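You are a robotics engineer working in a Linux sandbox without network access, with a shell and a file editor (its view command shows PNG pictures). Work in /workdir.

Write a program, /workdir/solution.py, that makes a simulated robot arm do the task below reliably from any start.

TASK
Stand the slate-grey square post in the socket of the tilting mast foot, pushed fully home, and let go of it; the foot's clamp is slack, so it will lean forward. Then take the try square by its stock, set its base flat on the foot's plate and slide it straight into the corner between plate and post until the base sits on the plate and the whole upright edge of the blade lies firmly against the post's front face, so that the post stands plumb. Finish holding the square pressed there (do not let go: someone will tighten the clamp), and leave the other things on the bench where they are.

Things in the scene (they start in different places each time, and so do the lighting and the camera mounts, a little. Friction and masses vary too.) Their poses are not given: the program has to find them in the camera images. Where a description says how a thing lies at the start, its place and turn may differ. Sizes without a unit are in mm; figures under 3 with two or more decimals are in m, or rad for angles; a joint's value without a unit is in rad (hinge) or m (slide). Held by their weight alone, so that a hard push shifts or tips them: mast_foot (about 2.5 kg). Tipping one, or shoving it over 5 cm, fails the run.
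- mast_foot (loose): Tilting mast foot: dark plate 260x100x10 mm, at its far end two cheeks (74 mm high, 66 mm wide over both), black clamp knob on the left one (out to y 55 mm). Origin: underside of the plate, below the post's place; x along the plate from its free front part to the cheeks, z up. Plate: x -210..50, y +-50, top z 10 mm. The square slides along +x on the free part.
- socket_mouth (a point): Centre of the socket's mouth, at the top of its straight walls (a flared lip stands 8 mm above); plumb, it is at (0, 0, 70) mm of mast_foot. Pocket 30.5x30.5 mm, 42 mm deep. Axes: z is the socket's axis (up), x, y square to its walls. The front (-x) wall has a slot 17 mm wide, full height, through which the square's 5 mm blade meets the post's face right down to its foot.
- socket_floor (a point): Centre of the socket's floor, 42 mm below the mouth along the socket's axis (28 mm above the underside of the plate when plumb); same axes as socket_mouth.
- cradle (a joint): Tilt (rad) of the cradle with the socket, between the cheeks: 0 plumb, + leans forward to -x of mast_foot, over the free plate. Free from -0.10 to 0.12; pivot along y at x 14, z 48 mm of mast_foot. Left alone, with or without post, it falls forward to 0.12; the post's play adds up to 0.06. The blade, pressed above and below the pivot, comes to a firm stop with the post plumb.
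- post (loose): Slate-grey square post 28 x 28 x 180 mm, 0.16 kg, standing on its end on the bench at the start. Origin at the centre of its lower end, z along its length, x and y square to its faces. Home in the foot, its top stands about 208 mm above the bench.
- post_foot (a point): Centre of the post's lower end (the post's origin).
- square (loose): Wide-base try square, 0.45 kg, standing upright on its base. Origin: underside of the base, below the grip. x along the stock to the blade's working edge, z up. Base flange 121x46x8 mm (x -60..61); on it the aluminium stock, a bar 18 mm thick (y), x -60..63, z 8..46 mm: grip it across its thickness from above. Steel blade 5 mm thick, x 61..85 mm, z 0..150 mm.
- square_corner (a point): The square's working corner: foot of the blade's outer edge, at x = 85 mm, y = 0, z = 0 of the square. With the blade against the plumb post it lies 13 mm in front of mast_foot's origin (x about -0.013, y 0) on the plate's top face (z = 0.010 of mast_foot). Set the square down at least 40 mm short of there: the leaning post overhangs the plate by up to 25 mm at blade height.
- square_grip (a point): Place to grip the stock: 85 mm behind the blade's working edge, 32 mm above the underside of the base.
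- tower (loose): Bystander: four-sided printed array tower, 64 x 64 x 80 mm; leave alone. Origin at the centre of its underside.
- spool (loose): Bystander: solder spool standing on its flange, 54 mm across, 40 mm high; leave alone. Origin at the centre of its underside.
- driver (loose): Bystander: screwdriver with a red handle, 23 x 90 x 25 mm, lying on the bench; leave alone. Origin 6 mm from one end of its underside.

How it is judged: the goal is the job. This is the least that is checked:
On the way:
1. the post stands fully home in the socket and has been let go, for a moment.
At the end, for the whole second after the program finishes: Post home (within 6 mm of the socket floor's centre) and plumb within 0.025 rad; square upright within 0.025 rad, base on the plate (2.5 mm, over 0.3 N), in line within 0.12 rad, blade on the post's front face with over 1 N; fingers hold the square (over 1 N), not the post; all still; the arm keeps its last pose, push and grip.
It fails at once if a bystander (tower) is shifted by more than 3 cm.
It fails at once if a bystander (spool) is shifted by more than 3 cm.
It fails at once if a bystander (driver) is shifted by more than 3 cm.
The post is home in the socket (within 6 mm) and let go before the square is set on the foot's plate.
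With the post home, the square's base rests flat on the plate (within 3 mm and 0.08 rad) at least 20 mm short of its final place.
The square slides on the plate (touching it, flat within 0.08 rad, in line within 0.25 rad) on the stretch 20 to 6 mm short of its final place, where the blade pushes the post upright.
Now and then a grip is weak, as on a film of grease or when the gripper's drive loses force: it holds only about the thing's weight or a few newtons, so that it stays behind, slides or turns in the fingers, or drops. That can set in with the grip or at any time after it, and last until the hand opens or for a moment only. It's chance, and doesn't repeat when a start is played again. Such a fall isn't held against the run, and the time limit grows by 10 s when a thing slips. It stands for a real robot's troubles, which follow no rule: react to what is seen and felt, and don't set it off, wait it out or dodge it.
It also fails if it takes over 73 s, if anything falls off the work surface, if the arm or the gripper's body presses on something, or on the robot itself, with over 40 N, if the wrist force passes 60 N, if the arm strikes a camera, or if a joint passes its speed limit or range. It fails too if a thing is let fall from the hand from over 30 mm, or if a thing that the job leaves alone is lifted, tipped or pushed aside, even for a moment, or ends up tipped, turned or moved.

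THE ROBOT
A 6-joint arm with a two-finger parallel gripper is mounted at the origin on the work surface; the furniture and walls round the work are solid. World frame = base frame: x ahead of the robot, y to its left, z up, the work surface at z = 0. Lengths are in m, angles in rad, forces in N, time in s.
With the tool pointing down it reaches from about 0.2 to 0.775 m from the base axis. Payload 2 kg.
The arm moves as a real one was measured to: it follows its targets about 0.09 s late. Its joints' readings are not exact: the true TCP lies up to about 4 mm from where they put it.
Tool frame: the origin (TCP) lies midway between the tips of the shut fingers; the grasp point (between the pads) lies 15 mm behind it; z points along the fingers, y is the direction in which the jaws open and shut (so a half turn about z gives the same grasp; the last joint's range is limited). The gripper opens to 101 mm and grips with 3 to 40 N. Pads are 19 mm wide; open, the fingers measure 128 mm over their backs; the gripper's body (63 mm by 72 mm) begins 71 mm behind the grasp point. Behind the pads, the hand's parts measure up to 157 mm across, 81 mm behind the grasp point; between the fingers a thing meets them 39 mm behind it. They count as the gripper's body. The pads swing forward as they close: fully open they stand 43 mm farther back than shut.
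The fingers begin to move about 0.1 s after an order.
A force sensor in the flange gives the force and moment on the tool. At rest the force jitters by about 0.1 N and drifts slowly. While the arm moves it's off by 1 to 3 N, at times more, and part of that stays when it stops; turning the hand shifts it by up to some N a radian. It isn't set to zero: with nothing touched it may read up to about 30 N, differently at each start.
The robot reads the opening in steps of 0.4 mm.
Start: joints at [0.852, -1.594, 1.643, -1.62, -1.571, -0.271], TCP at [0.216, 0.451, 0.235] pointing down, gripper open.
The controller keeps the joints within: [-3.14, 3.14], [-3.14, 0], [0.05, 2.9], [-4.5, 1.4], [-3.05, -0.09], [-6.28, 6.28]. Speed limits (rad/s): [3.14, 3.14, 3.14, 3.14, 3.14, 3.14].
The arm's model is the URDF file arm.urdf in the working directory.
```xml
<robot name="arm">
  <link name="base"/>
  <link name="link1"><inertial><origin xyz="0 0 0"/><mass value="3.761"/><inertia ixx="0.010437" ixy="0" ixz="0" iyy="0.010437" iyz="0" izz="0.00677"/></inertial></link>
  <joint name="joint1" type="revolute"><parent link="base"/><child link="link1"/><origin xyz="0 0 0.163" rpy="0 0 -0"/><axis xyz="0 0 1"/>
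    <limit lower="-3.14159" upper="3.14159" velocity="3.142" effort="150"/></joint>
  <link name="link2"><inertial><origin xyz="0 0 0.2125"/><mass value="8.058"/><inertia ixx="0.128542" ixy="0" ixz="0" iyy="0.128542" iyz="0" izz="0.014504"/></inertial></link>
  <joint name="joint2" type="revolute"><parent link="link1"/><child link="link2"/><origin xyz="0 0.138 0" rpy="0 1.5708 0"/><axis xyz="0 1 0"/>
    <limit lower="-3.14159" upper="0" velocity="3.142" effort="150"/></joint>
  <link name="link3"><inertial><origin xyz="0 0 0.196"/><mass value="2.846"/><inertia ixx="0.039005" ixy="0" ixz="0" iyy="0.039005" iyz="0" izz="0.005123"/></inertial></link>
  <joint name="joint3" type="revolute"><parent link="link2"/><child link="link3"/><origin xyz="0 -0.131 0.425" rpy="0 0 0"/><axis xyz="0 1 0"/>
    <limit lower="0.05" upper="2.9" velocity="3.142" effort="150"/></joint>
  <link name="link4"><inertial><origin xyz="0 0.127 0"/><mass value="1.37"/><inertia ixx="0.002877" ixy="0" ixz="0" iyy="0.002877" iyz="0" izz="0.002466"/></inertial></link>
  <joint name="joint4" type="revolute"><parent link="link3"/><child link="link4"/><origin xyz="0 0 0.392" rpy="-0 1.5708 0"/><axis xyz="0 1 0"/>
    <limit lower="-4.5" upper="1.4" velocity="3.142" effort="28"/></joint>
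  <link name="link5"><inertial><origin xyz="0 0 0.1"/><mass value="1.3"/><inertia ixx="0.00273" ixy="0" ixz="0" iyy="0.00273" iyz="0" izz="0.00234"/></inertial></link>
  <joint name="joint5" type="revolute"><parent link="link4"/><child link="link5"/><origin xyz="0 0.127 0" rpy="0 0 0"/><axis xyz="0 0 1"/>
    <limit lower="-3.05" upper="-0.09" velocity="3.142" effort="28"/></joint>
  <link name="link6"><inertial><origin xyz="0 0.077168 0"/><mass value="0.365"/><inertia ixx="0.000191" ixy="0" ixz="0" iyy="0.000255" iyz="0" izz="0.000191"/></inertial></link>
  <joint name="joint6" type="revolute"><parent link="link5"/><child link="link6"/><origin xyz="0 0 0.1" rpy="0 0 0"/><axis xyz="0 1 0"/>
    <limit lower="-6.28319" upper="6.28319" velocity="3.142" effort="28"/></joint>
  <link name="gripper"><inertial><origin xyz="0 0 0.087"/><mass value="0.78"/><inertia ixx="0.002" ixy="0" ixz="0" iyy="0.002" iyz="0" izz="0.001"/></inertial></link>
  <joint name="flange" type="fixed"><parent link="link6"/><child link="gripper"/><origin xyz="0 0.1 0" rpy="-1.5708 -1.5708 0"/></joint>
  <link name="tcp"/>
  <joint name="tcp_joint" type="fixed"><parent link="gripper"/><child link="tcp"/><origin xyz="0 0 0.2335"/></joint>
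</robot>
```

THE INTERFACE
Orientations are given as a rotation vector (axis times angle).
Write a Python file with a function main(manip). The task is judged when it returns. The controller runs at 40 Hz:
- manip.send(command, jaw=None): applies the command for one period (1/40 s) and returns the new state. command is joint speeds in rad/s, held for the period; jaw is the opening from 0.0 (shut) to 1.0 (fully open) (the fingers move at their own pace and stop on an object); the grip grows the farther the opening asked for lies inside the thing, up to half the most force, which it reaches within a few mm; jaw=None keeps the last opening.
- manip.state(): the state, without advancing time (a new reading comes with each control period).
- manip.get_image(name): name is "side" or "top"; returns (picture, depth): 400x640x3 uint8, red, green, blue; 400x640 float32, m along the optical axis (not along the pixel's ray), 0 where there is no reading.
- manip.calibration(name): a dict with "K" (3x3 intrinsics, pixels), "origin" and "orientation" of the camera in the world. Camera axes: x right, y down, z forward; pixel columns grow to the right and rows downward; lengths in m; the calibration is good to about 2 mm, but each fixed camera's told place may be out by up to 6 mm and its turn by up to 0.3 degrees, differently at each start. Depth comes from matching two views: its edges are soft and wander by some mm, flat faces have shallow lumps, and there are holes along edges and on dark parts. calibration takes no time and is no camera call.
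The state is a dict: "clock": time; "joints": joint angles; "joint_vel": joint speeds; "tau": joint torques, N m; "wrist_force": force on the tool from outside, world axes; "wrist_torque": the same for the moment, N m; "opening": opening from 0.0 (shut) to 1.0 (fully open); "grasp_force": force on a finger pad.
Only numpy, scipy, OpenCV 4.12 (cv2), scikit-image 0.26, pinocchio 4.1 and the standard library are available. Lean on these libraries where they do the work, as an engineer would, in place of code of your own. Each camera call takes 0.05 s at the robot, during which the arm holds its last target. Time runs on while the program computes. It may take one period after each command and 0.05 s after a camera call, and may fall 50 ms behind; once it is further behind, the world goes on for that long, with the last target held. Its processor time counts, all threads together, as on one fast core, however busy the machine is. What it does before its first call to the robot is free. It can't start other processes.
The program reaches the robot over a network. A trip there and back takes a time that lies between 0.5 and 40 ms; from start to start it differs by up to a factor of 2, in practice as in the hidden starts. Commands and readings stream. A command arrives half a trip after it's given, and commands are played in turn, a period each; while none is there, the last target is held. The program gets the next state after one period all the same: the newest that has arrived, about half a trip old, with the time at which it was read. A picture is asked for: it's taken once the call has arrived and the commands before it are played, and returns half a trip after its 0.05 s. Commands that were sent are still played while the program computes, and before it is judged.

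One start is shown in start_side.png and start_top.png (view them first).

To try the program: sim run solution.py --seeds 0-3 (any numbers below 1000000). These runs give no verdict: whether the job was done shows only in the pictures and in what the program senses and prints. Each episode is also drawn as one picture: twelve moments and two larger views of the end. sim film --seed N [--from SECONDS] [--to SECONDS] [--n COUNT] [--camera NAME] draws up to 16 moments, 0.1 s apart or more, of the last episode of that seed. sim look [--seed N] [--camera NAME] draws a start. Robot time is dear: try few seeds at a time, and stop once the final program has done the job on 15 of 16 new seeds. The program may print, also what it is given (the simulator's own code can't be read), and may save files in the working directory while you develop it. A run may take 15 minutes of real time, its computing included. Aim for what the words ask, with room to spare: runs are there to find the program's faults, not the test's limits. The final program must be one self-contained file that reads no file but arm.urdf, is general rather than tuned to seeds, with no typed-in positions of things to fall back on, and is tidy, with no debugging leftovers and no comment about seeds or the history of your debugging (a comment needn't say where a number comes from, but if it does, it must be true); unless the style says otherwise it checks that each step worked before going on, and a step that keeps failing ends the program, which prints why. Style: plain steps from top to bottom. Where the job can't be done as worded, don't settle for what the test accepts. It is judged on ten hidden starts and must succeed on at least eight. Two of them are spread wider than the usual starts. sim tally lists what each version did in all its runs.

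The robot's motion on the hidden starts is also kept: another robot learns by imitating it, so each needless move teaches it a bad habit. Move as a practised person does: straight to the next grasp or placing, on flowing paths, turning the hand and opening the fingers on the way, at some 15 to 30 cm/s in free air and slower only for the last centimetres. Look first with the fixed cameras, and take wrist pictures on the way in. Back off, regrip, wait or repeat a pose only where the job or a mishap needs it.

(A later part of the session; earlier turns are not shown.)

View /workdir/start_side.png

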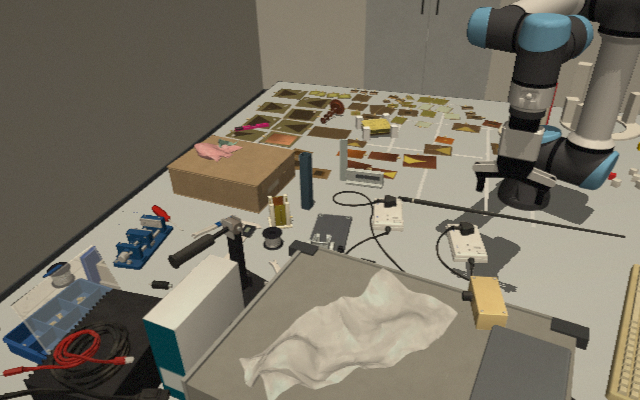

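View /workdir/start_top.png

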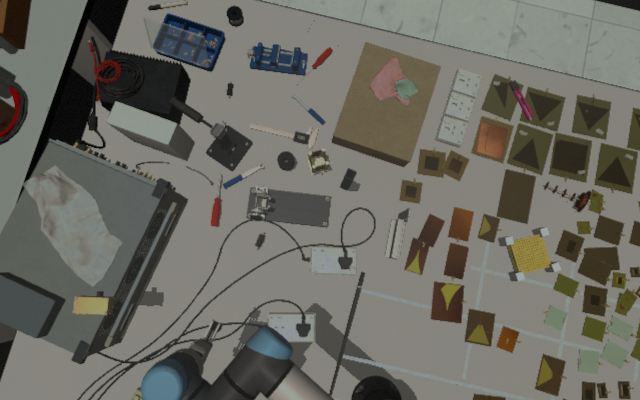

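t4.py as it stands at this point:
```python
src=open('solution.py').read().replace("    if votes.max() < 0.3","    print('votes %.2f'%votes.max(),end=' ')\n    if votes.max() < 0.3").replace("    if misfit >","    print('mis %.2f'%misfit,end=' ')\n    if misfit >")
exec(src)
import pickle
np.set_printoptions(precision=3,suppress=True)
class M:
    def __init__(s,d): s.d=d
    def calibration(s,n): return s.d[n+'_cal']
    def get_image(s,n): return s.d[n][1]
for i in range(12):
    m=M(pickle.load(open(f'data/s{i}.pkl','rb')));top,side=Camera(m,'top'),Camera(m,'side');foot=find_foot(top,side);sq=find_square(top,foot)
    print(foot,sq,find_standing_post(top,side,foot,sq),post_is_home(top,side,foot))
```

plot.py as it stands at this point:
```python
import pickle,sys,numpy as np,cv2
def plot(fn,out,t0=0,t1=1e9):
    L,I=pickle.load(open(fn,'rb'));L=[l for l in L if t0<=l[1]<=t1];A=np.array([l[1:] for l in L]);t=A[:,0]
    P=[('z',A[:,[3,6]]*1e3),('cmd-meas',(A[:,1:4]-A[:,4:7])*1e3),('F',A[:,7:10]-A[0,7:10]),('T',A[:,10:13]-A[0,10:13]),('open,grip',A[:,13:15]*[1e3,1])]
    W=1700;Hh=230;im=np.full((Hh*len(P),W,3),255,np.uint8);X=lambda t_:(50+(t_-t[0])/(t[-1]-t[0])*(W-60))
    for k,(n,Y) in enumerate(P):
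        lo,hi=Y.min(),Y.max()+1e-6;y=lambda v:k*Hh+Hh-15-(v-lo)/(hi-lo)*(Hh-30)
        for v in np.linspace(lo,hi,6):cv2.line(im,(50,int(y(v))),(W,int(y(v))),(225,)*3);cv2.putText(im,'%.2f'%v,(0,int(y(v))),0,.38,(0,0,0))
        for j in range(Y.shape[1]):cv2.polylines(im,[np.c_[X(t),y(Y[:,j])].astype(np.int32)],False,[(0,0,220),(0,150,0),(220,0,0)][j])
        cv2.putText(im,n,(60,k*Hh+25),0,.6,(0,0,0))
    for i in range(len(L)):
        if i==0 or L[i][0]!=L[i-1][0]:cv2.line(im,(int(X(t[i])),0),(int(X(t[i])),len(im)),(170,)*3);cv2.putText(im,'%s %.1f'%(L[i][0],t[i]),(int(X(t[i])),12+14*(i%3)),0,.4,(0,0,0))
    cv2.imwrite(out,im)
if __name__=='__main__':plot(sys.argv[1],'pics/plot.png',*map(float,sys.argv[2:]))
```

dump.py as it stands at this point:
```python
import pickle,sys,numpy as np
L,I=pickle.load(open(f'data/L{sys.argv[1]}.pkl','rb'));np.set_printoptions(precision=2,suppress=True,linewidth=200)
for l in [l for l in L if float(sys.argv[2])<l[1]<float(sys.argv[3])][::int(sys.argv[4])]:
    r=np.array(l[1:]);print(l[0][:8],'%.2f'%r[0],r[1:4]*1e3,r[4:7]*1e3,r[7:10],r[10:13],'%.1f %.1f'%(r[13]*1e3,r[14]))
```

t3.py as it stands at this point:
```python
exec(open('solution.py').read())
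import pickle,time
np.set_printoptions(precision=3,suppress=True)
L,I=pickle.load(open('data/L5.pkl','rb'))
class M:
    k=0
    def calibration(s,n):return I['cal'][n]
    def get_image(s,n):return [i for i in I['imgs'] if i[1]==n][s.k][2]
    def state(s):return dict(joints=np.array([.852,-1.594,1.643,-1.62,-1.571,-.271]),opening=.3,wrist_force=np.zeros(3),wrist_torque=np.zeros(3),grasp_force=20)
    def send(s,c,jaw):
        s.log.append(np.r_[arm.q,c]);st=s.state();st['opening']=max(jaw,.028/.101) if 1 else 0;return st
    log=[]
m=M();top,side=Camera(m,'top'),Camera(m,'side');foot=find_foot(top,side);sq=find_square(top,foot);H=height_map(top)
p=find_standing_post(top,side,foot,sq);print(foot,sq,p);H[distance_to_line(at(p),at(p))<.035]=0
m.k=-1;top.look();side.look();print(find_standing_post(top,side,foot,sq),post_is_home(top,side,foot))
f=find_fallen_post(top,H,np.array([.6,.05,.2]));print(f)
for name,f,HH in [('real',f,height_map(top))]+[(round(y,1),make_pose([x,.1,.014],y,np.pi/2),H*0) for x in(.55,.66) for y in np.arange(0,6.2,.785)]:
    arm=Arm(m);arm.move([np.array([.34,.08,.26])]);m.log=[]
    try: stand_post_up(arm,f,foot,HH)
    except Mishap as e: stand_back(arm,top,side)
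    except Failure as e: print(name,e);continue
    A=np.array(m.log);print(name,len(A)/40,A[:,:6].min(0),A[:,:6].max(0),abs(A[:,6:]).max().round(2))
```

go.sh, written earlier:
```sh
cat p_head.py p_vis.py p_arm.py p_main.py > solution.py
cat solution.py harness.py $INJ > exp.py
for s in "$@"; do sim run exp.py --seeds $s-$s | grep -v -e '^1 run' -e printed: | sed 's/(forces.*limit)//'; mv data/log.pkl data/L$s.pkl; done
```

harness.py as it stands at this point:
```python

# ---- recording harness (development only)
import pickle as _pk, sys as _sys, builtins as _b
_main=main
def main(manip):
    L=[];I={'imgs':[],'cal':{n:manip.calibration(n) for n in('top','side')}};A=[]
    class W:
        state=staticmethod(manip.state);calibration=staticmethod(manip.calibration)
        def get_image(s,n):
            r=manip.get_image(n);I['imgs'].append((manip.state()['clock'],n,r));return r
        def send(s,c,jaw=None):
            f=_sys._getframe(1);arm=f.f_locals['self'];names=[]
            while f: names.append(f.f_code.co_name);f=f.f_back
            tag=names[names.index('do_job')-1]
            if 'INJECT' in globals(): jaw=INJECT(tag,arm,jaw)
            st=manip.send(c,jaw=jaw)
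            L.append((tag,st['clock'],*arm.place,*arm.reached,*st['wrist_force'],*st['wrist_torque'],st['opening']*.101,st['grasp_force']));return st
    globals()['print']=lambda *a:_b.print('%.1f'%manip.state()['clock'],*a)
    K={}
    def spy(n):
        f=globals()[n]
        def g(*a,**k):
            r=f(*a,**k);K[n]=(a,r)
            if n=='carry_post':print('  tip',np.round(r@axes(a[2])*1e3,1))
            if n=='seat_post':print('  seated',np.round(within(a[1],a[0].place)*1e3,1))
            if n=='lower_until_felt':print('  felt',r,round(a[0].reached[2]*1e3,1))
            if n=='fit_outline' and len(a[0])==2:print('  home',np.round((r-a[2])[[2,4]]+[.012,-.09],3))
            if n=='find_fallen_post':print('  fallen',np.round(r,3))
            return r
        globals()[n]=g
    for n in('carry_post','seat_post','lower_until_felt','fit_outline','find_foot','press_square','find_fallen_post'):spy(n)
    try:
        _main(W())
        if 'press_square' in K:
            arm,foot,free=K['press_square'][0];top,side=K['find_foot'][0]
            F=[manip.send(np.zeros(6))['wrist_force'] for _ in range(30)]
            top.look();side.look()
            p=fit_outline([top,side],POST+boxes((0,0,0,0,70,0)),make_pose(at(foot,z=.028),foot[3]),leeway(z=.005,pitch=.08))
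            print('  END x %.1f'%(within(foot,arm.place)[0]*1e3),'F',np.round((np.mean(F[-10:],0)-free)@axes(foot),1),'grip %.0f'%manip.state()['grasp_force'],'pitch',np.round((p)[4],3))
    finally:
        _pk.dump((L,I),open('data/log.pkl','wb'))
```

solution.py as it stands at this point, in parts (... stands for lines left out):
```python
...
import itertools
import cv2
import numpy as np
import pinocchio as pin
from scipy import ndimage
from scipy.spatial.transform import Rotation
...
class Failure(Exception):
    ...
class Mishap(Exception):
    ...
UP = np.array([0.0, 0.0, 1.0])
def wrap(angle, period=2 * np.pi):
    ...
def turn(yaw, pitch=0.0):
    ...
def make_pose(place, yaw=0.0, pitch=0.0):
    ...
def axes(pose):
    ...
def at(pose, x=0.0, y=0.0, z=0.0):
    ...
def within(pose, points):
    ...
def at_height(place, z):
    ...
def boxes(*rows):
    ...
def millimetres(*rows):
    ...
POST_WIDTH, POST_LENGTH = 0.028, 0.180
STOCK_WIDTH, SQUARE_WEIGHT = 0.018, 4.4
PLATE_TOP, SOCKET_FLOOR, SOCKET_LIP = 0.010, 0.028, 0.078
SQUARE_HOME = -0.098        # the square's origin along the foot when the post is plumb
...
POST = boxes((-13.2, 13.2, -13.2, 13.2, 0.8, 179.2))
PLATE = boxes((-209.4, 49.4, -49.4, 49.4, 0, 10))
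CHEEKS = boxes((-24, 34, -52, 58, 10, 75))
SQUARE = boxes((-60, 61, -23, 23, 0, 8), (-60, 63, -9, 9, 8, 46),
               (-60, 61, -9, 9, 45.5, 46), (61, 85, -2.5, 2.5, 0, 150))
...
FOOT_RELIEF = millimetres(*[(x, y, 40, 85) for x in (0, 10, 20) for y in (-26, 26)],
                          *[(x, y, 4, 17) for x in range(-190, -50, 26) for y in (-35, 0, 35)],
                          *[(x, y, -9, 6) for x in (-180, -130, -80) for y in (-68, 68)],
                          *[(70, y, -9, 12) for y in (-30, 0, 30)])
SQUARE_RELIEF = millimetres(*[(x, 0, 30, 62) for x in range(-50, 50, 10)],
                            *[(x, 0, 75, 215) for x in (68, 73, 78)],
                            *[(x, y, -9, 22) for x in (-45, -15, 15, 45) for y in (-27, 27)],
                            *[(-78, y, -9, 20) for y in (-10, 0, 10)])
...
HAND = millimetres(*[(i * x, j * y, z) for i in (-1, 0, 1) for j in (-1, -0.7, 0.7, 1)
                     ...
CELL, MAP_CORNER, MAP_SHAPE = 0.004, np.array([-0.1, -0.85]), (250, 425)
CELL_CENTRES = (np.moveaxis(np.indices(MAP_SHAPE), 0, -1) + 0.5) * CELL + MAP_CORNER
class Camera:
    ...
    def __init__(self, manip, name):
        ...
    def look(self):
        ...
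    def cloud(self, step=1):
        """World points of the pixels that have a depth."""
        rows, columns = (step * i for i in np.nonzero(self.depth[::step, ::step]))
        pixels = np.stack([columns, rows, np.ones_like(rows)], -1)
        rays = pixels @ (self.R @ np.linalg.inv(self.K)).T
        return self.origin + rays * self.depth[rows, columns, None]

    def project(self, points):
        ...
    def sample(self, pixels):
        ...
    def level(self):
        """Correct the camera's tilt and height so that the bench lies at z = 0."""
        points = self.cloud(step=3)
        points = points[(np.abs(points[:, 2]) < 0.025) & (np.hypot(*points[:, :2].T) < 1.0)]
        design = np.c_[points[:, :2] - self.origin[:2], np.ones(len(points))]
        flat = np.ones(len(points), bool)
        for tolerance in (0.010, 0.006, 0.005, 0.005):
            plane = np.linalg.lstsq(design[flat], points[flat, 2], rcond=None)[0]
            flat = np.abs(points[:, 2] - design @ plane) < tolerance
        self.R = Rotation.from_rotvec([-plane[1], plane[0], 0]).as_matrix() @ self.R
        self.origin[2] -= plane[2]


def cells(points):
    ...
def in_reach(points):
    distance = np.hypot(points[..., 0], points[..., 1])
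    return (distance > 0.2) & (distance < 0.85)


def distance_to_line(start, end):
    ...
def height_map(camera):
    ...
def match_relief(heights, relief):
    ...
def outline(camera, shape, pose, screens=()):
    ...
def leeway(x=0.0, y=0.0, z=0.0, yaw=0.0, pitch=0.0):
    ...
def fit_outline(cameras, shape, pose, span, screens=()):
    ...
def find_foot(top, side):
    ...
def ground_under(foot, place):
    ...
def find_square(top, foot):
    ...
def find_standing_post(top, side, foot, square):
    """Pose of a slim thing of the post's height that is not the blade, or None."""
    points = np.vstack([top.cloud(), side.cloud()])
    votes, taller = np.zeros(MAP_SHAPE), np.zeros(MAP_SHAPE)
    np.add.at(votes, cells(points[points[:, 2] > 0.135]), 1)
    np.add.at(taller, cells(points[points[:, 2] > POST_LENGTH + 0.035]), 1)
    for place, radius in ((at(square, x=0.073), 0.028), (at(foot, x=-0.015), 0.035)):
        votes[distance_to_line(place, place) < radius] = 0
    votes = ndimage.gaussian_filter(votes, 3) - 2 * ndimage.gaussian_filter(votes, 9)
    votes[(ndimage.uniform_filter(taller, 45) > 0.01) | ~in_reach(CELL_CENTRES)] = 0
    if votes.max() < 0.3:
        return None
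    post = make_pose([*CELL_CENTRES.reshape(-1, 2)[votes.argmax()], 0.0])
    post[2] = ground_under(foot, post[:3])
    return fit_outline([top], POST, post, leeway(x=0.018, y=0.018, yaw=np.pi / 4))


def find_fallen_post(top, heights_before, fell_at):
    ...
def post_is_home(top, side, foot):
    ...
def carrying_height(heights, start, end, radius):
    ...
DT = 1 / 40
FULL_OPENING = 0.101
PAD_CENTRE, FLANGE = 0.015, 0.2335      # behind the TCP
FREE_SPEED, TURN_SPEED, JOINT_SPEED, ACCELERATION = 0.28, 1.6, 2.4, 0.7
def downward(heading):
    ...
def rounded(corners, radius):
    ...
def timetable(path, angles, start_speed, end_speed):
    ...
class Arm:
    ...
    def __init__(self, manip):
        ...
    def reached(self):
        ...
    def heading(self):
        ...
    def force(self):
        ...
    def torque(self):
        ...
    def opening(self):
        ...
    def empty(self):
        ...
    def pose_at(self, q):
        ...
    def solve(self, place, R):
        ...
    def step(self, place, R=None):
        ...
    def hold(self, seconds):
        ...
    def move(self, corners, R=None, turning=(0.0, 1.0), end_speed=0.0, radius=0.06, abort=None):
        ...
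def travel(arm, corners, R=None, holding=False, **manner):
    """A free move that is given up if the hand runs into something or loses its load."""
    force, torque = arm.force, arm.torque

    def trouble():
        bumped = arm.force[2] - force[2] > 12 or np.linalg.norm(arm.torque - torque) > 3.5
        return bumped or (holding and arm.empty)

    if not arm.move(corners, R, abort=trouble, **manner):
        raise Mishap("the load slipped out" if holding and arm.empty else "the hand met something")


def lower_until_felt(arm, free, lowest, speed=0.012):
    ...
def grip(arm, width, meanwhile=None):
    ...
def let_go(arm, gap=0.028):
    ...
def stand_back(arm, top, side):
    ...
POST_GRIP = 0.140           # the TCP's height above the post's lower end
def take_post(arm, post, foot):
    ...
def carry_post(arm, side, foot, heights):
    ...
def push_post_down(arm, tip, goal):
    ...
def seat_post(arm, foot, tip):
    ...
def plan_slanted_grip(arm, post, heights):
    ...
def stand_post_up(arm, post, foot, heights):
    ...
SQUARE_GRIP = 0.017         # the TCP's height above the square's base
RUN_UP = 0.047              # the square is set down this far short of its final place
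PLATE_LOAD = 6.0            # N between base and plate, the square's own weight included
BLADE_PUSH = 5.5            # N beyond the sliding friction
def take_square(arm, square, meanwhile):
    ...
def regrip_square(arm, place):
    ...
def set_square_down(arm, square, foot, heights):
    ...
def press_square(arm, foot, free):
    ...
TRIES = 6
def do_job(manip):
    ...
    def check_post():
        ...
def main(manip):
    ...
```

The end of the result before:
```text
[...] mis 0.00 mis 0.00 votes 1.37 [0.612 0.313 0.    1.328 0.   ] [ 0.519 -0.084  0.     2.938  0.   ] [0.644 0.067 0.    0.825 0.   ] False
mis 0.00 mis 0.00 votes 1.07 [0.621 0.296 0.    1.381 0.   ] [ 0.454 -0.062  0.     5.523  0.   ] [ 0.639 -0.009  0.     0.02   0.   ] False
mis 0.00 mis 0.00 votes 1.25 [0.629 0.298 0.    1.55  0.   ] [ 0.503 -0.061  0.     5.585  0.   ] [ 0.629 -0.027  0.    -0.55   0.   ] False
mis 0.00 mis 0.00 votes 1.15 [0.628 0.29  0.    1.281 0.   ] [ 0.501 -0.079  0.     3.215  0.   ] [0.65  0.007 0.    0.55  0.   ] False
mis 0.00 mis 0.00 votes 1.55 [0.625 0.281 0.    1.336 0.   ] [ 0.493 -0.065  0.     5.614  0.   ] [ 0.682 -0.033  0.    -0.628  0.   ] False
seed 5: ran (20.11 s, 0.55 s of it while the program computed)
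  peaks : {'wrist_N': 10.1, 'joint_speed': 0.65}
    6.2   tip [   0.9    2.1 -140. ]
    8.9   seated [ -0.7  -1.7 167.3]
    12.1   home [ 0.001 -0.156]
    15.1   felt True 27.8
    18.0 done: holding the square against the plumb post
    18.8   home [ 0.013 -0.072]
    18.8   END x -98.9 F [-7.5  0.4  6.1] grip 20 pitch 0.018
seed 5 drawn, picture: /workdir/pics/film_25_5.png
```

```bash
cd /workdir; python - <<'E'
s=open('solution.py').read()
s=s.replace('''"""World points of the pixels that have a depth."""''','''"""World points seen over the mapped part of the bench."""''')
s=s.replace('''        return self.origin + rays * self.depth[rows, columns, None]
''','''        points = self.origin + rays * self.depth[rows, columns, None]
        index = (points[:, :2] - MAP_CORNER) / CELL
        return points[((index >= 0) & (index < MAP_SHAPE)).all(axis=1)]
''').replace("points[(np.abs(points[:, 2]) < 0.025) & (np.hypot(*points[:, :2].T) < 1.0)]","points[np.abs(points[:, 2]) < 0.025]")
open('solution.py','w').write(s)
h=open('harness.py').read().replace("tag=names[","names=[n for n in names if n!='g'];tag=names[");open('harness.py','w').write(h)
E
python t4.py; INJ=i.py bash go.sh 5
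```

```text
mis 0.00 mis 0.00 votes 1.27 [0.618 0.293 0.    1.221 0.   ] [ 0.536 -0.054  0.     6.055  0.   ] [ 0.671 -0.031  0.    -0.098  0.   ] False
mis 0.00 mis 0.00 votes 1.17 [0.625 0.329 0.    1.375 0.   ] [ 0.518 -0.07   0.     2.533  0.   ] [ 0.668 -0.035  0.    -0.334  0.   ] False
mis 0.00 mis 0.00 votes 1.26 [0.602 0.296 0.    1.262 0.   ] [ 0.517 -0.062  0.     5.819  0.   ] [ 0.686 -0.056  0.    -0.236  0.   ] False
mis 0.00 mis 0.00 votes 1.34 [0.612 0.307 0.    1.307 0.   ] [ 0.486 -0.052  0.     6.12   0.   ] [ 0.664  0.084  0.    -0.569  0.   ] False
mis 0.00 mis 0.00 votes 1.08 [0.611 0.329 0.    1.491 0.   ] [ 0.561 -0.064  0.     3.532  0.   ] [ 0.67  -0.011  0.     0.726  0.   ] False
mis 0.00 mis 0.00 votes 1.01 [0.617 0.324 0.    1.337 0.   ] [ 0.479 -0.049  0.     5.786  0.   ] [ 0.602  0.006  0.    -0.668  0.   ] False
mis 0.00 mis 0.00 votes 1.16 [0.619 0.32  0.    1.384 0.   ] [ 0.531 -0.053  0.     5.865  0.   ] [0.689 0.012 0.    0.609 0.   ] False
mis 0.00 mis 0.00 votes 1.38 [0.611 0.314 0.    1.328 0.   ] [ 0.519 -0.084  0.     2.931  0.   ] [ 0.644  0.067  0.    -0.726  0.   ] False
mis 0.00 mis 0.00 votes 1.08 [0.621 0.296 0.    1.378 0.   ] [ 0.453 -0.062  0.     5.519  0.   ] [ 0.638 -0.009  0.     0.059  0.   ] False
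mis 0.00 mis 0.00 votes 1.25 [0.629 0.298 0.    1.55  0.   ] [ 0.504 -0.061  0.     5.585  0.   ] [ 0.629 -0.027  0.    -0.55   0.   ] False
mis 0.00 mis 0.00 votes 1.15 [0.627 0.29  0.    1.283 0.   ] [ 0.499 -0.079  0.     3.215  0.   ] [0.649 0.007 0.    0.55  0.   ] False
mis 0.00 mis 0.00 votes 1.52 [0.625 0.281 0.    1.33  0.   ] [ 0.493 -0.065  0.     5.614  0.   ] [ 0.682 -0.032  0.    -0.628  0.   ] False
seed 5: ran (44.83 s, 1.48 s of it while the program computed)
  peaks : {'wrist_N': 10.0, 'joint_speed': 0.74}
    5.4 the load slipped out: looking again
    12.1 the fingers closed to 18 mm, not 28: looking again
    14.3   fallen [0.665 0.082 0.014 1.236 1.571]
    24.1   felt True 151.2
    30.9   tip [   0.2    2.1 -140. ]
    33.7   seated [ -0.5  -2.1 167.3]
    36.8   home [ 0.001 -0.156]
    39.8   felt True 27.8
    42.6 done: holding the square against the plumb post
    43.5   home [ 0.013 -0.072]
    43.5   END x -98.7 F [-7.3 -0.   6. ] grip 20 pitch 0.018
seed 5 drawn, picture: /workdir/pics/film_26_5.png
```

```bash
cd /workdir; sim film --seed 5 --from 7 --to 27 --n 16; python plot.py data/L5.pkl 5 27
```

```text
picture: /workdir/pics/part_0_5.png
```

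View /workdir/pics/part_0_5.png

```bash
cd /workdir; python dump.py 5 7.5 12.2 16;python dump.py 5 22.3 24.6 5
```

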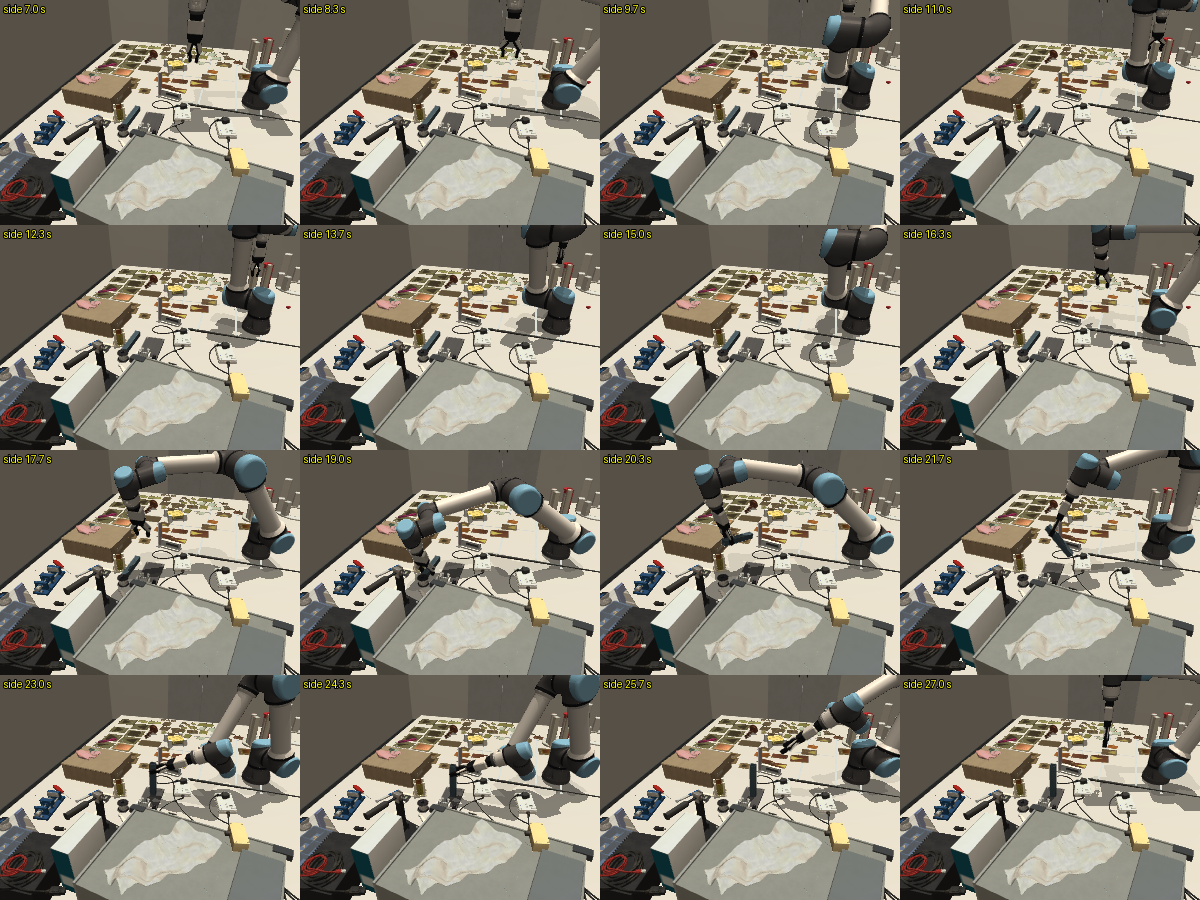

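```text
take_pos 7.95 [331.02 111.15 307.89] [333.69 112.6  308.17] [ 1.07 -5.44 -1.25] [-0.31 -0.11  0.23] 18.1 0.0
take_pos 8.35 [288.78  57.75 300.  ] [305.94  79.22 303.2 ] [ 1.96 -4.87 -0.74] [-0.27 -0.16  0.24] 57.9 0.0
take_pos 8.75 [219.77 -29.48 287.11] [238.12  -6.8  290.68] [ 1.95 -6.03 -0.78] [-0.36 -0.04  0.22] 64.9 0.0
take_pos 9.15 [ 150.76 -116.72  274.22] [169.29 -93.97 277.73] [ 0.25 -5.98  0.45] [-0.37 -0.04  0.22] 64.9 0.0
take_pos 9.55 [  81.74 -203.96  261.33] [ 100.28 -181.12  264.85] [ 0.03 -6.12 -1.57] [-0.38  0.    0.21] 64.9 0.0
take_pos 9.95 [  12.73 -291.2   248.44] [  31.12 -268.19  252.  ] [-1.02 -6.13 -1.35] [-0.38 -0.02  0.2 ] 64.9 0.0
take_pos 10.35 [ -56.16 -378.28  234.29] [ -37.94 -355.35  239.13] [-1.02 -5.57 -0.44] [-0.37 -0.01  0.18] 64.9 0.0
take_pos 10.75 [ -86. -416.  170.] [ -85.43 -415.2   190.61] [-0.55 -6.48 -0.94] [-0.48  0.09  0.2 ] 64.9 0.0
take_pos 11.15 [ -86. -416.  140.] [ -85.94 -415.86  141.52] [-0.39 -6.72 -1.44] [-0.43  0.    0.19] 64.9 0.0
take_pos 11.55 [ -86. -416.  140.] [ -86.01 -415.99  139.99] [-0.23 -6.98 -1.08] [-0.42  0.    0.21] 21.8 0.0
take_pos 11.95 [ -86. -416.  140.] [ -86.01 -415.98  139.99] [-0.42 -6.82 -1.06] [-0.42  0.    0.22] 18.1 0.0
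stand_po 22.32 [590.18 196.63 202.95] [590.33 196.94 206.5 ] [-1.22 -5.36 -3.18] [ 0.16  1.92 -0.2 ] 27.7 18.4
stand_po 22.45 [590.82 196.45 195.33] [590.8  196.88 201.76] [-2.81 -4.95 -4.03] [ 0.22  2.13 -0.19] 27.7 18.4
stand_po 22.57 [591.72 196.2  184.56] [591.17 196.73 194.94] [-3.03 -5.58 -3.66] [ 0.22  2.16 -0.21] 27.7 18.5
stand_po 22.70 [592.88 195.87 170.65] [591.84 196.34 180.98] [-2.96 -4.39 -5.15] [ 0.29  2.46 -0.2 ] 27.7 18.5
stand_po 22.82 [593.43 195.72 164.06] [592.89 195.88 168.88] [-3.01 -5.05 -5.49] [ 0.3   2.44 -0.21] 27.7 18.5
stand_po 22.95 [593.48 195.7  163.48] [593.31 195.68 163.56] [-3.03 -4.94 -5.11] [ 0.27  2.41 -0.23] 27.7 18.5
stand_po 23.07 [593.48 195.7  163.48] [593.4  195.68 163.04] [-3.22 -5.39 -5.05] [ 0.25  2.36 -0.2 ] 27.7 18.5
stand_po 23.20 [593.48 195.7  161.98] [593.41 195.72 162.82] [-3.23 -5.19 -4.76] [ 0.26  2.34 -0.22] 27.7 18.5
stand_po 23.32 [593.48 195.7  160.48] [593.41 195.71 161.43] [-3.23 -4.91 -5.08] [ 0.28  2.35 -0.18] 27.7 18.5
stand_po 23.45 [593.48 195.7  158.98] [593.41 195.71 159.92] [-2.87 -5.03 -4.72] [ 0.29  2.35 -0.2 ] 27.7 18.5
stand_po 23.57 [593.48 195.7  157.48] [593.4  195.71 158.4 ] [-3.21 -5.32 -4.53] [ 0.28  2.36 -0.19] 27.7 18.5
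stand_po 23.70 [593.48 195.7  155.98] [593.4  195.7  156.91] [-3.46 -5.61 -4.98] [ 0.25  2.37 -0.22] 27.7 18.5
stand_po 23.82 [593.48 195.7  154.48] [593.4 195.7 155.4] [-3.09 -5.32 -4.84] [ 0.24  2.35 -0.24] 27.7 18.5
stand_po 23.95 [593.48 195.7  152.98] [593.41 195.7  153.93] [-3.44 -5.49 -4.67] [ 0.26  2.38 -0.21] 27.7 18.5
stand_po 24.07 [593.48 195.7  151.48] [593.4 195.7 152.4] [-3.25 -5.51 -4.84] [ 0.25  2.38 -0.23] 27.7 18.5
stand_po 24.20 [593.48 195.7  150.58] [593.47 195.67 151.18] [-3.94 -5.74  0.51] [-0.16  1.05 -0.32] 27.7 18.8
stand_po 24.32 [593.48 195.7  150.58] [593.51 195.69 150.74] [-3.26 -5.19 -2.85] [ 0.1   1.84 -0.22] 35.8 0.0
stand_ba 24.45 [591.75 196.19 151.44] [593.39 195.77 150.58] [-2.93 -5.16 -3.12] [ 0.12  1.84 -0.21] 51.6 0.0
stand_ba 24.57 [581.42 199.1  156.63] [590.18 196.51 152.07] [-2.06 -5.44 -3.96] [ 0.1   1.84 -0.21] 55.7 0.0
```

```bash
cd /workdir; python - <<'E'
s=open('solution.py').read()
s=s.replace('''    distance = np.hypot(points[..., 0], points[..., 1])
    return (distance > 0.2) & (distance < 0.85)''','''    """Which points lie ahead of the robot, about where it can work."""
    distance = np.hypot(points[..., 0], points[..., 1])
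    return (distance > 0.2) & (distance < 0.85) & (points[..., 0] > 0.1)''')
s=s.replace('''    votes[(ndimage.uniform_filter(taller, 45) > 0.01) | ~in_reach(CELL_CENTRES)] = 0
''','''    colours = top.sample(top.project(np.insert(CELL_CENTRES, 2, 0.14, axis=-1))[0])
    dark = colours.mean(axis=-1) < 0.85 * np.median(top.picture[::4, ::4])
    votes *= dark & in_reach(CELL_CENTRES) & (ndimage.uniform_filter(taller, 45) < 0.01)
''').replace("Pose of a slim thing of the post's height that is not the blade, or None.","Pose of a slim, dark thing of the post's height, outside the socket; None if there is none.")
s=s.replace('''    force, torque = arm.force, arm.torque

    def trouble():
        bumped = arm.force[2] - force[2] > 12 or np.linalg.norm(arm.torque - torque) > 3.5
''','''    force, torque, axis = arm.force, arm.torque, arm.R[:, 2]

    def trouble():
        tilted = np.linalg.norm(arm.R[:, 2] - axis)      # tilting the hand shifts the readings
        bumped = (arm.force[2] - force[2] > 12 + 30 * tilted
                  or np.linalg.norm(arm.torque - torque) > 3.5 + 4 * tilted)
''')
open('solution.py','w').write(s)
E
python t4.py | cut -c1-30,100-; python t3.py | head -3
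cat > inj2.py <<'E'
_c=[0]
def INJECT(tag,arm,jaw):
    if tag==TAG:
        _c[0]+=1
        if T0<_c[0]<T0+N: return J/.101
    return jaw
E
run(){ echo "$2" | cat inj2.py - > i.py; INJ=i.py bash go.sh $1; }
run 7 "TAG,T0,N,J='set_square_down',28,10,.026"
run 8 "TAG,T0,N,J='set_square_down',22,16,.0178"
run 9 "TAG,T0,N,J='carry_post',25,14,.0279"
```

```text
mis 0.00 mis 0.00 votes 1.27 [ 0.671 -0.031  0.    -0.098  0.   ] False
mis 0.00 mis 0.00 votes 1.17 [ 0.668 -0.035  0.    -0.334  0.   ] False
mis 0.00 mis 0.00 votes 1.26 [ 0.686 -0.056  0.    -0.236  0.   ] False
mis 0.00 mis 0.00 votes 1.34 [ 0.664  0.084  0.    -0.569  0.   ] False
mis 0.00 mis 0.00 votes 1.08 [ 0.67  -0.011  0.     0.726  0.   ] False
mis 0.00 mis 0.00 votes 1.01 [ 0.602  0.006  0.    -0.668  0.   ] False
mis 0.00 mis 0.00 votes 1.16 [0.689 0.012 0.    0.609 0.   ] False
mis 0.00 mis 0.00 votes 1.38 [ 0.644  0.067  0.    -0.726  0.   ] False
mis 0.00 mis 0.00 votes 1.08 [ 0.638 -0.009  0.     0.059  0.   ] False
mis 0.00 mis 0.00 votes 1.25 [ 0.629 -0.027  0.    -0.55   0.   ] False
mis 0.00 mis 0.00 votes 1.15 [0.649 0.007 0.    0.55  0.   ] False
mis 0.00 mis 0.00 votes 1.52 [ 0.682 -0.032  0.    -0.628  0.   ] False
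[0.617 0.324 0.    1.335 0.   ] [ 0.479 -0.049  0.     5.786  0.   ] [ 0.602  0.007  0.    -0.668  0.   ]
None True
seed 7: ran (26.68 s, 0.97 s of it while the program computed)
  peaks : {'wrist_N': 7.35, 'joint_speed': 0.62}
    5.9   tip [   1.7    3.6 -140. ]
    8.7   seated [ -1.9  -3.7 167.1]
    11.9   home [ 0.001 -0.147]
    13.5 the load slipped out: looking again
    15.9   home [ 0.001 -0.147]
    17.8   home [ 0.001 -0.147]
    20.6   felt False 23.5
    20.6 the square has slipped in the fingers: gripping it anew
    24.5 done: holding the square against the plumb post
    25.4   home [ 0.016 -0.052]
    25.4   END x -97.0 F [-6.8  0.2  6.2] grip 20 pitch 0.038
seed 7 drawn, picture: /workdir/pics/film_27_7.png
seed 8: ran (21.81 s, 0.55 s of it while the program computed)
  peaks : {'wrist_N': 10.82, 'joint_speed': 0.53}
    6.2   tip [-1.0e-01  3.0e-01 -1.4e+02]
    9.0   seated [  0.7  -0.2 167.2]
    12.2   home [ 0.001 -0.165]
    15.3   felt True 29.5
    15.3 the square has slipped in the fingers: gripping it anew
    19.7 done: holding the square against the plumb post
    20.5   home [ 0.012 -0.084]
    20.5   END x -95.3 F [-6.8  0.4  6.1] grip 19 pitch 0.006
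seed 8 drawn, picture: /workdir/pics/film_28_8.png
seed 9: ran (41.69 s, 1.23 s of it while the program computed)
  peaks : {'wrist_N': 29.02, 'joint_speed': 0.68}
    6.4 the post has shifted in the fingers: allowing for it
    6.4   tip [ -15.1   -2.4 -180.4]
    8.0   seated [ 15.1   2.4 215.2]
    10.9 the post is not home in the socket: looking again
    11.2   felt False 16.4
    13.8   fallen [0.625 0.057 0.022 1.565 1.571]
    21.3   felt True 118.0
    27.9   tip [  -0.4   -1.2 -140. ]
    30.7   seated [ -0.7   1.4 167.5]
    33.8   home [-0.001 -0.174]
    37.0   felt True 28.0
    39.5 done: holding the square against the plumb post
    40.3   home [ 0.012 -0.088]
    40.3   END x -103.0 F [-7.1 -0.1  6. ] grip 20 pitch 0.002
seed 9 drawn, picture: /workdir/pics/film_29_9.png
Traceback (most recent call last):
  File "/workdir/t3.py", line 16, in <module>
    f=find_fallen_post(top,H,np.array([.6,.05,.2]));print(f)
  File "<string>", line 315, in find_fallen_post
Failure: the post is not to be seen standing, lying or home in the socket
```

```bash
cd /workdir; python dump.py 9 5 8.6 3; sim film --seed 9 --from 5 --to 9.5 --n 16; sim film --seed 7 --from 12.8 --to 21.8 --n 16
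```

View /workdir/pics/part_1_9.png

```bash
cd /workdir; python - <<'E'
import pickle,cv2,numpy as np
o=[]
for s,t,c,x,y in((9,6.5,'side',260,130),(7,16,'top',270,130),(7,16,'side',280,130)):
    L,I=pickle.load(open(f'data/L{s}.pkl','rb'));im=[i for i in I['imgs'] if i[1]==c and i[0]<t][-1][2][0]
    o.append(cv2.resize(np.clip(im[y:y+140,x:x+120,::-1]*1.4,0,255).astype(np.uint8),None,fx=5,fy=5,interpolation=cv2.INTER_CUBIC))
cv2.imwrite('pics/fit.png',np.hstack(o))
E
```

View /workdir/pics/fit.png

```text
carry_po 5.02 [628.65  37.18 248.  ] [628.93   8.92 244.46] [-2.26 -3.31 -5.44] [-0.09 -0.06  0.02] 28.0 14.4
carry_po 5.09 [628.63  58.01 248.  ] [628.92  28.58 247.4 ] [-1.92 -2.57 -4.81] [ 0.02 -0.09  0.02] 28.0 6.7
carry_po 5.17 [628.62  78.84 248.  ] [628.79  49.35 247.85] [-2.49 -2.02 -4.63] [ 0.04 -0.09  0.01] 28.0 6.7
carry_po 5.24 [628.6   99.67 248.  ] [628.7   70.23 247.82] [-1.78 -1.84 -5.72] [ 0.04 -0.09  0.01] 28.0 6.7
carry_po 5.32 [628.58 120.5  248.  ] [628.67  91.08 247.84] [-1.39 -2.36 -6.54] [ 0.07 -0.1   0.01] 27.7 20.4
carry_po 5.39 [628.57 141.33 248.  ] [628.66 111.89 247.76] [-1.43 -1.   -5.31] [ 0.03 -0.09 -0.01] 27.7 20.5
carry_po 5.47 [628.55 162.16 248.  ] [628.65 132.71 247.8 ] [-2.65 -1.38 -5.41] [ 0.16  0.23 -0.01] 27.7 18.8
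carry_po 5.54 [628.54 182.99 248.  ] [628.62 153.55 247.82] [-1.53 -0.74 -4.6 ] [ 0.05 -0.07 -0.02] 27.7 18.9
carry_po 5.62 [628.52 203.83 248.  ] [628.61 174.37 247.83] [-1.88 -1.04 -5.52] [ 0.06 -0.08 -0.03] 27.7 18.9
carry_po 5.69 [628.5  224.49 248.  ] [628.6  195.2  247.85] [-2.77 -2.39 -5.7 ] [ 0.05 -0.08 -0.02] 27.7 18.9
carry_po 5.77 [628.49 243.02 248.  ] [628.58 215.9  247.84] [-2.27  0.04 -4.67] [ 0.15 -0.07 -0.04] 27.7 18.9
carry_po 5.84 [628.48 258.84 248.  ] [628.53 235.31 247.81] [-2.32  0.7  -6.16] [ 0.18 -0.09 -0.01] 27.7 18.9
carry_po 5.92 [628.47 271.95 248.  ] [628.47 252.26 247.79] [-2.91  0.67 -5.54] [ 0.19 -0.08 -0.03] 27.7 18.9
carry_po 5.99 [628.46 282.35 248.  ] [628.41 266.52 247.75] [-1.59  1.1  -5.36] [ 0.19 -0.07 -0.05] 27.7 18.9
carry_po 6.07 [628.45 290.02 248.  ] [628.39 278.04 247.74] [-1.73 -0.22 -5.94] [ 0.18 -0.08 -0.04] 27.7 18.9
carry_po 6.14 [628.45 294.97 248.  ] [628.35 286.86 247.79] [-1.89  0.37 -5.74] [ 0.19 -0.07 -0.02] 27.7 18.9
carry_po 6.22 [628.45 296.96 248.  ] [628.34 292.94 247.74] [-1.89  0.86 -6.16] [ 0.21 -0.07 -0.02] 27.7 18.9
carry_po 6.29 [628.45 297.42 248.  ] [628.34 296.17 247.7 ] [-2.41  0.14 -5.85] [ 0.16 -0.09 -0.03] 27.7 18.9
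seat_pos 6.42 [628.45 297.42 248.  ] [628.35 297.3  247.7 ] [-2.31 -0.69 -5.81] [ 0.07 -0.07 -0.02] 27.7 18.9
seat_pos 6.50 [628.31 298.41 248.  ] [628.38 297.43 247.75] [-2.15 -0.73 -5.82] [ 0.06 -0.09 -0.03] 27.7 18.9
seat_pos 6.58 [627.9  301.38 248.  ] [628.33 297.87 247.76] [-2.24 -0.42 -5.87] [-0.01 -0.09 -0.03] 27.7 18.9
seat_pos 6.65 [627.49 304.35 248.  ] [628.03 300.18 247.79] [-2.55  0.24 -5.6 ] [ 0.06 -0.07 -0.04] 27.7 18.9
seat_pos 6.72 [627.08 307.32 248.  ] [627.62 303.08 247.8 ] [-2.52 -0.66 -5.82] [ 0.06 -0.07 -0.02] 27.7 18.9
seat_pos 6.80 [626.69 310.13 248.  ] [627.2  306.07 247.77] [-2.44 -0.36 -5.74] [ 0.07 -0.08 -0.02] 27.7 18.9
seat_pos 6.88 [626.49 311.56 248.  ] [626.8  308.95 247.77] [-2.48 -0.05 -5.55] [ 0.12 -0.07 -0.03] 27.7 18.9
seat_pos 6.95 [626.41 312.16 246.69] [626.5  310.95 247.75] [-2.33 -0.55 -5.18] [ 0.11 -0.06 -0.04] 27.7 18.9
seat_pos 7.03 [626.37 312.42 244.48] [626.43 311.91 247.07] [-2.54 -0.41 -5.89] [ 0.08 -0.08 -0.02] 27.7 18.9
seat_pos 7.10 [626.36 312.53 241.94] [626.33 312.31 245.11] [-2.11 -0.39 -5.33] [ 0.06 -0.08 -0.03] 27.7 18.9
seat_pos 7.17 [626.35 312.57 239.04] [626.33 312.48 242.76] [-2.41 -0.41 -5.19] [ 0.05 -0.06 -0.03] 27.7 18.9
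seat_pos 7.25 [626.35 312.59 236.04] [626.31 312.55 240.02] [-2.56 -0.03 -5.94] [ 0.06 -0.06 -0.04] 27.7 18.9
seat_pos 7.33 [626.35 312.6  233.04] [626.3  312.57 237.04] [-2.34 -0.01 -4.73] [ 0.06 -0.05 -0.04] 27.7 18.9
seat_pos 7.40 [626.35 312.6  230.04] [626.3  312.57 234.04] [-2.46 -0.14 -4.97] [ 0.07 -0.07 -0.03] 27.7 18.9
seat_pos 7.47 [626.35 312.6  227.04] [626.29 312.58 231.05] [-3.23 -0.02 -5.27] [ 0.05 -0.07 -0.03] 27.7 18.9
seat_pos 7.55 [626.35 312.6  224.04] [626.29 312.58 228.04] [-2.62  0.52 -5.  ] [ 0.05 -0.07 -0.02] 27.7 18.9
seat_pos 7.62 [626.35 312.6  221.06] [626.29 312.59 225.05] [-2.68  0.54 -5.11] [ 0.03 -0.07 -0.04] 27.7 18.9
seat_pos 7.70 [626.35 312.6  218.48] [626.27 312.59 222.05] [-2.32  0.23 -5.1 ] [ 0.05 -0.06 -0.04] 27.7 18.9
seat_pos 7.78 [626.35 312.6  216.37] [626.27 312.57 219.3 ] [-2.78  0.03  0.8 ] [ 0.01  0.06 -0.03] 27.7 19.6
seat_pos 7.85 [626.34 312.6  215.95] [626.47 312.66 217.61] [-2.53  0.35  0.38] [ 0.06  0.1  -0.04] 27.7 19.6
seat_pos 7.92 [626.34 312.6  215.49] [626.46 312.67 216.64] [-2.73  0.22  0.54] [ 0.05  0.13 -0.05] 27.7 19.6
let_go 8.00 [626.34 312.6  215.22] [626.47 312.67 216.13] [-2.9   0.21  0.78] [ 0.05  0.14 -0.03] 27.7 19.6
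let_go 8.07 [626.34 312.6  215.22] [626.46 312.68 215.79] [-2.71 -0.11  0.59] [ 0.06  0.14 -0.02] 27.7 19.6
let_go 8.15 [626.34 312.6  215.22] [626.37 312.62 215.45] [-2.61  0.17 -3.38] [ 0.03 -0.05 -0.04] 35.8 0.0
take_squ 8.22 [626.34 312.6  215.85] [626.34 312.61 215.24] [-2.76 -0.01 -3.29] [ 0.05 -0.06 -0.04] 45.4 0.0
take_squ 8.30 [626.34 312.6  218.72] [626.29 312.58 215.49] [-2.43  0.06 -3.98] [ 0.06 -0.07 -0.05] 54.6 0.0
take_squ 8.38 [626.34 312.6  225.78] [626.23 312.57 217.44] [-2.62 -0.26 -4.78] [ 0.04 -0.07 -0.03] 54.9 0.0
take_squ 8.45 [626.1  311.88 232.77] [626.2  312.56 222.76] [-2.17 -0.   -5.26] [ 0.07 -0.09 -0.03] 54.9 0.0
take_squ 8.53 [624.24 306.16 236.69] [626.25 312.1  229.89] [-2.88  0.8  -3.28] [ 0.21 -0.13 -0.04] 54.9 0.0
picture: /workdir/pics/part_1_9.png
picture: /workdir/pics/part_2_7.png
```

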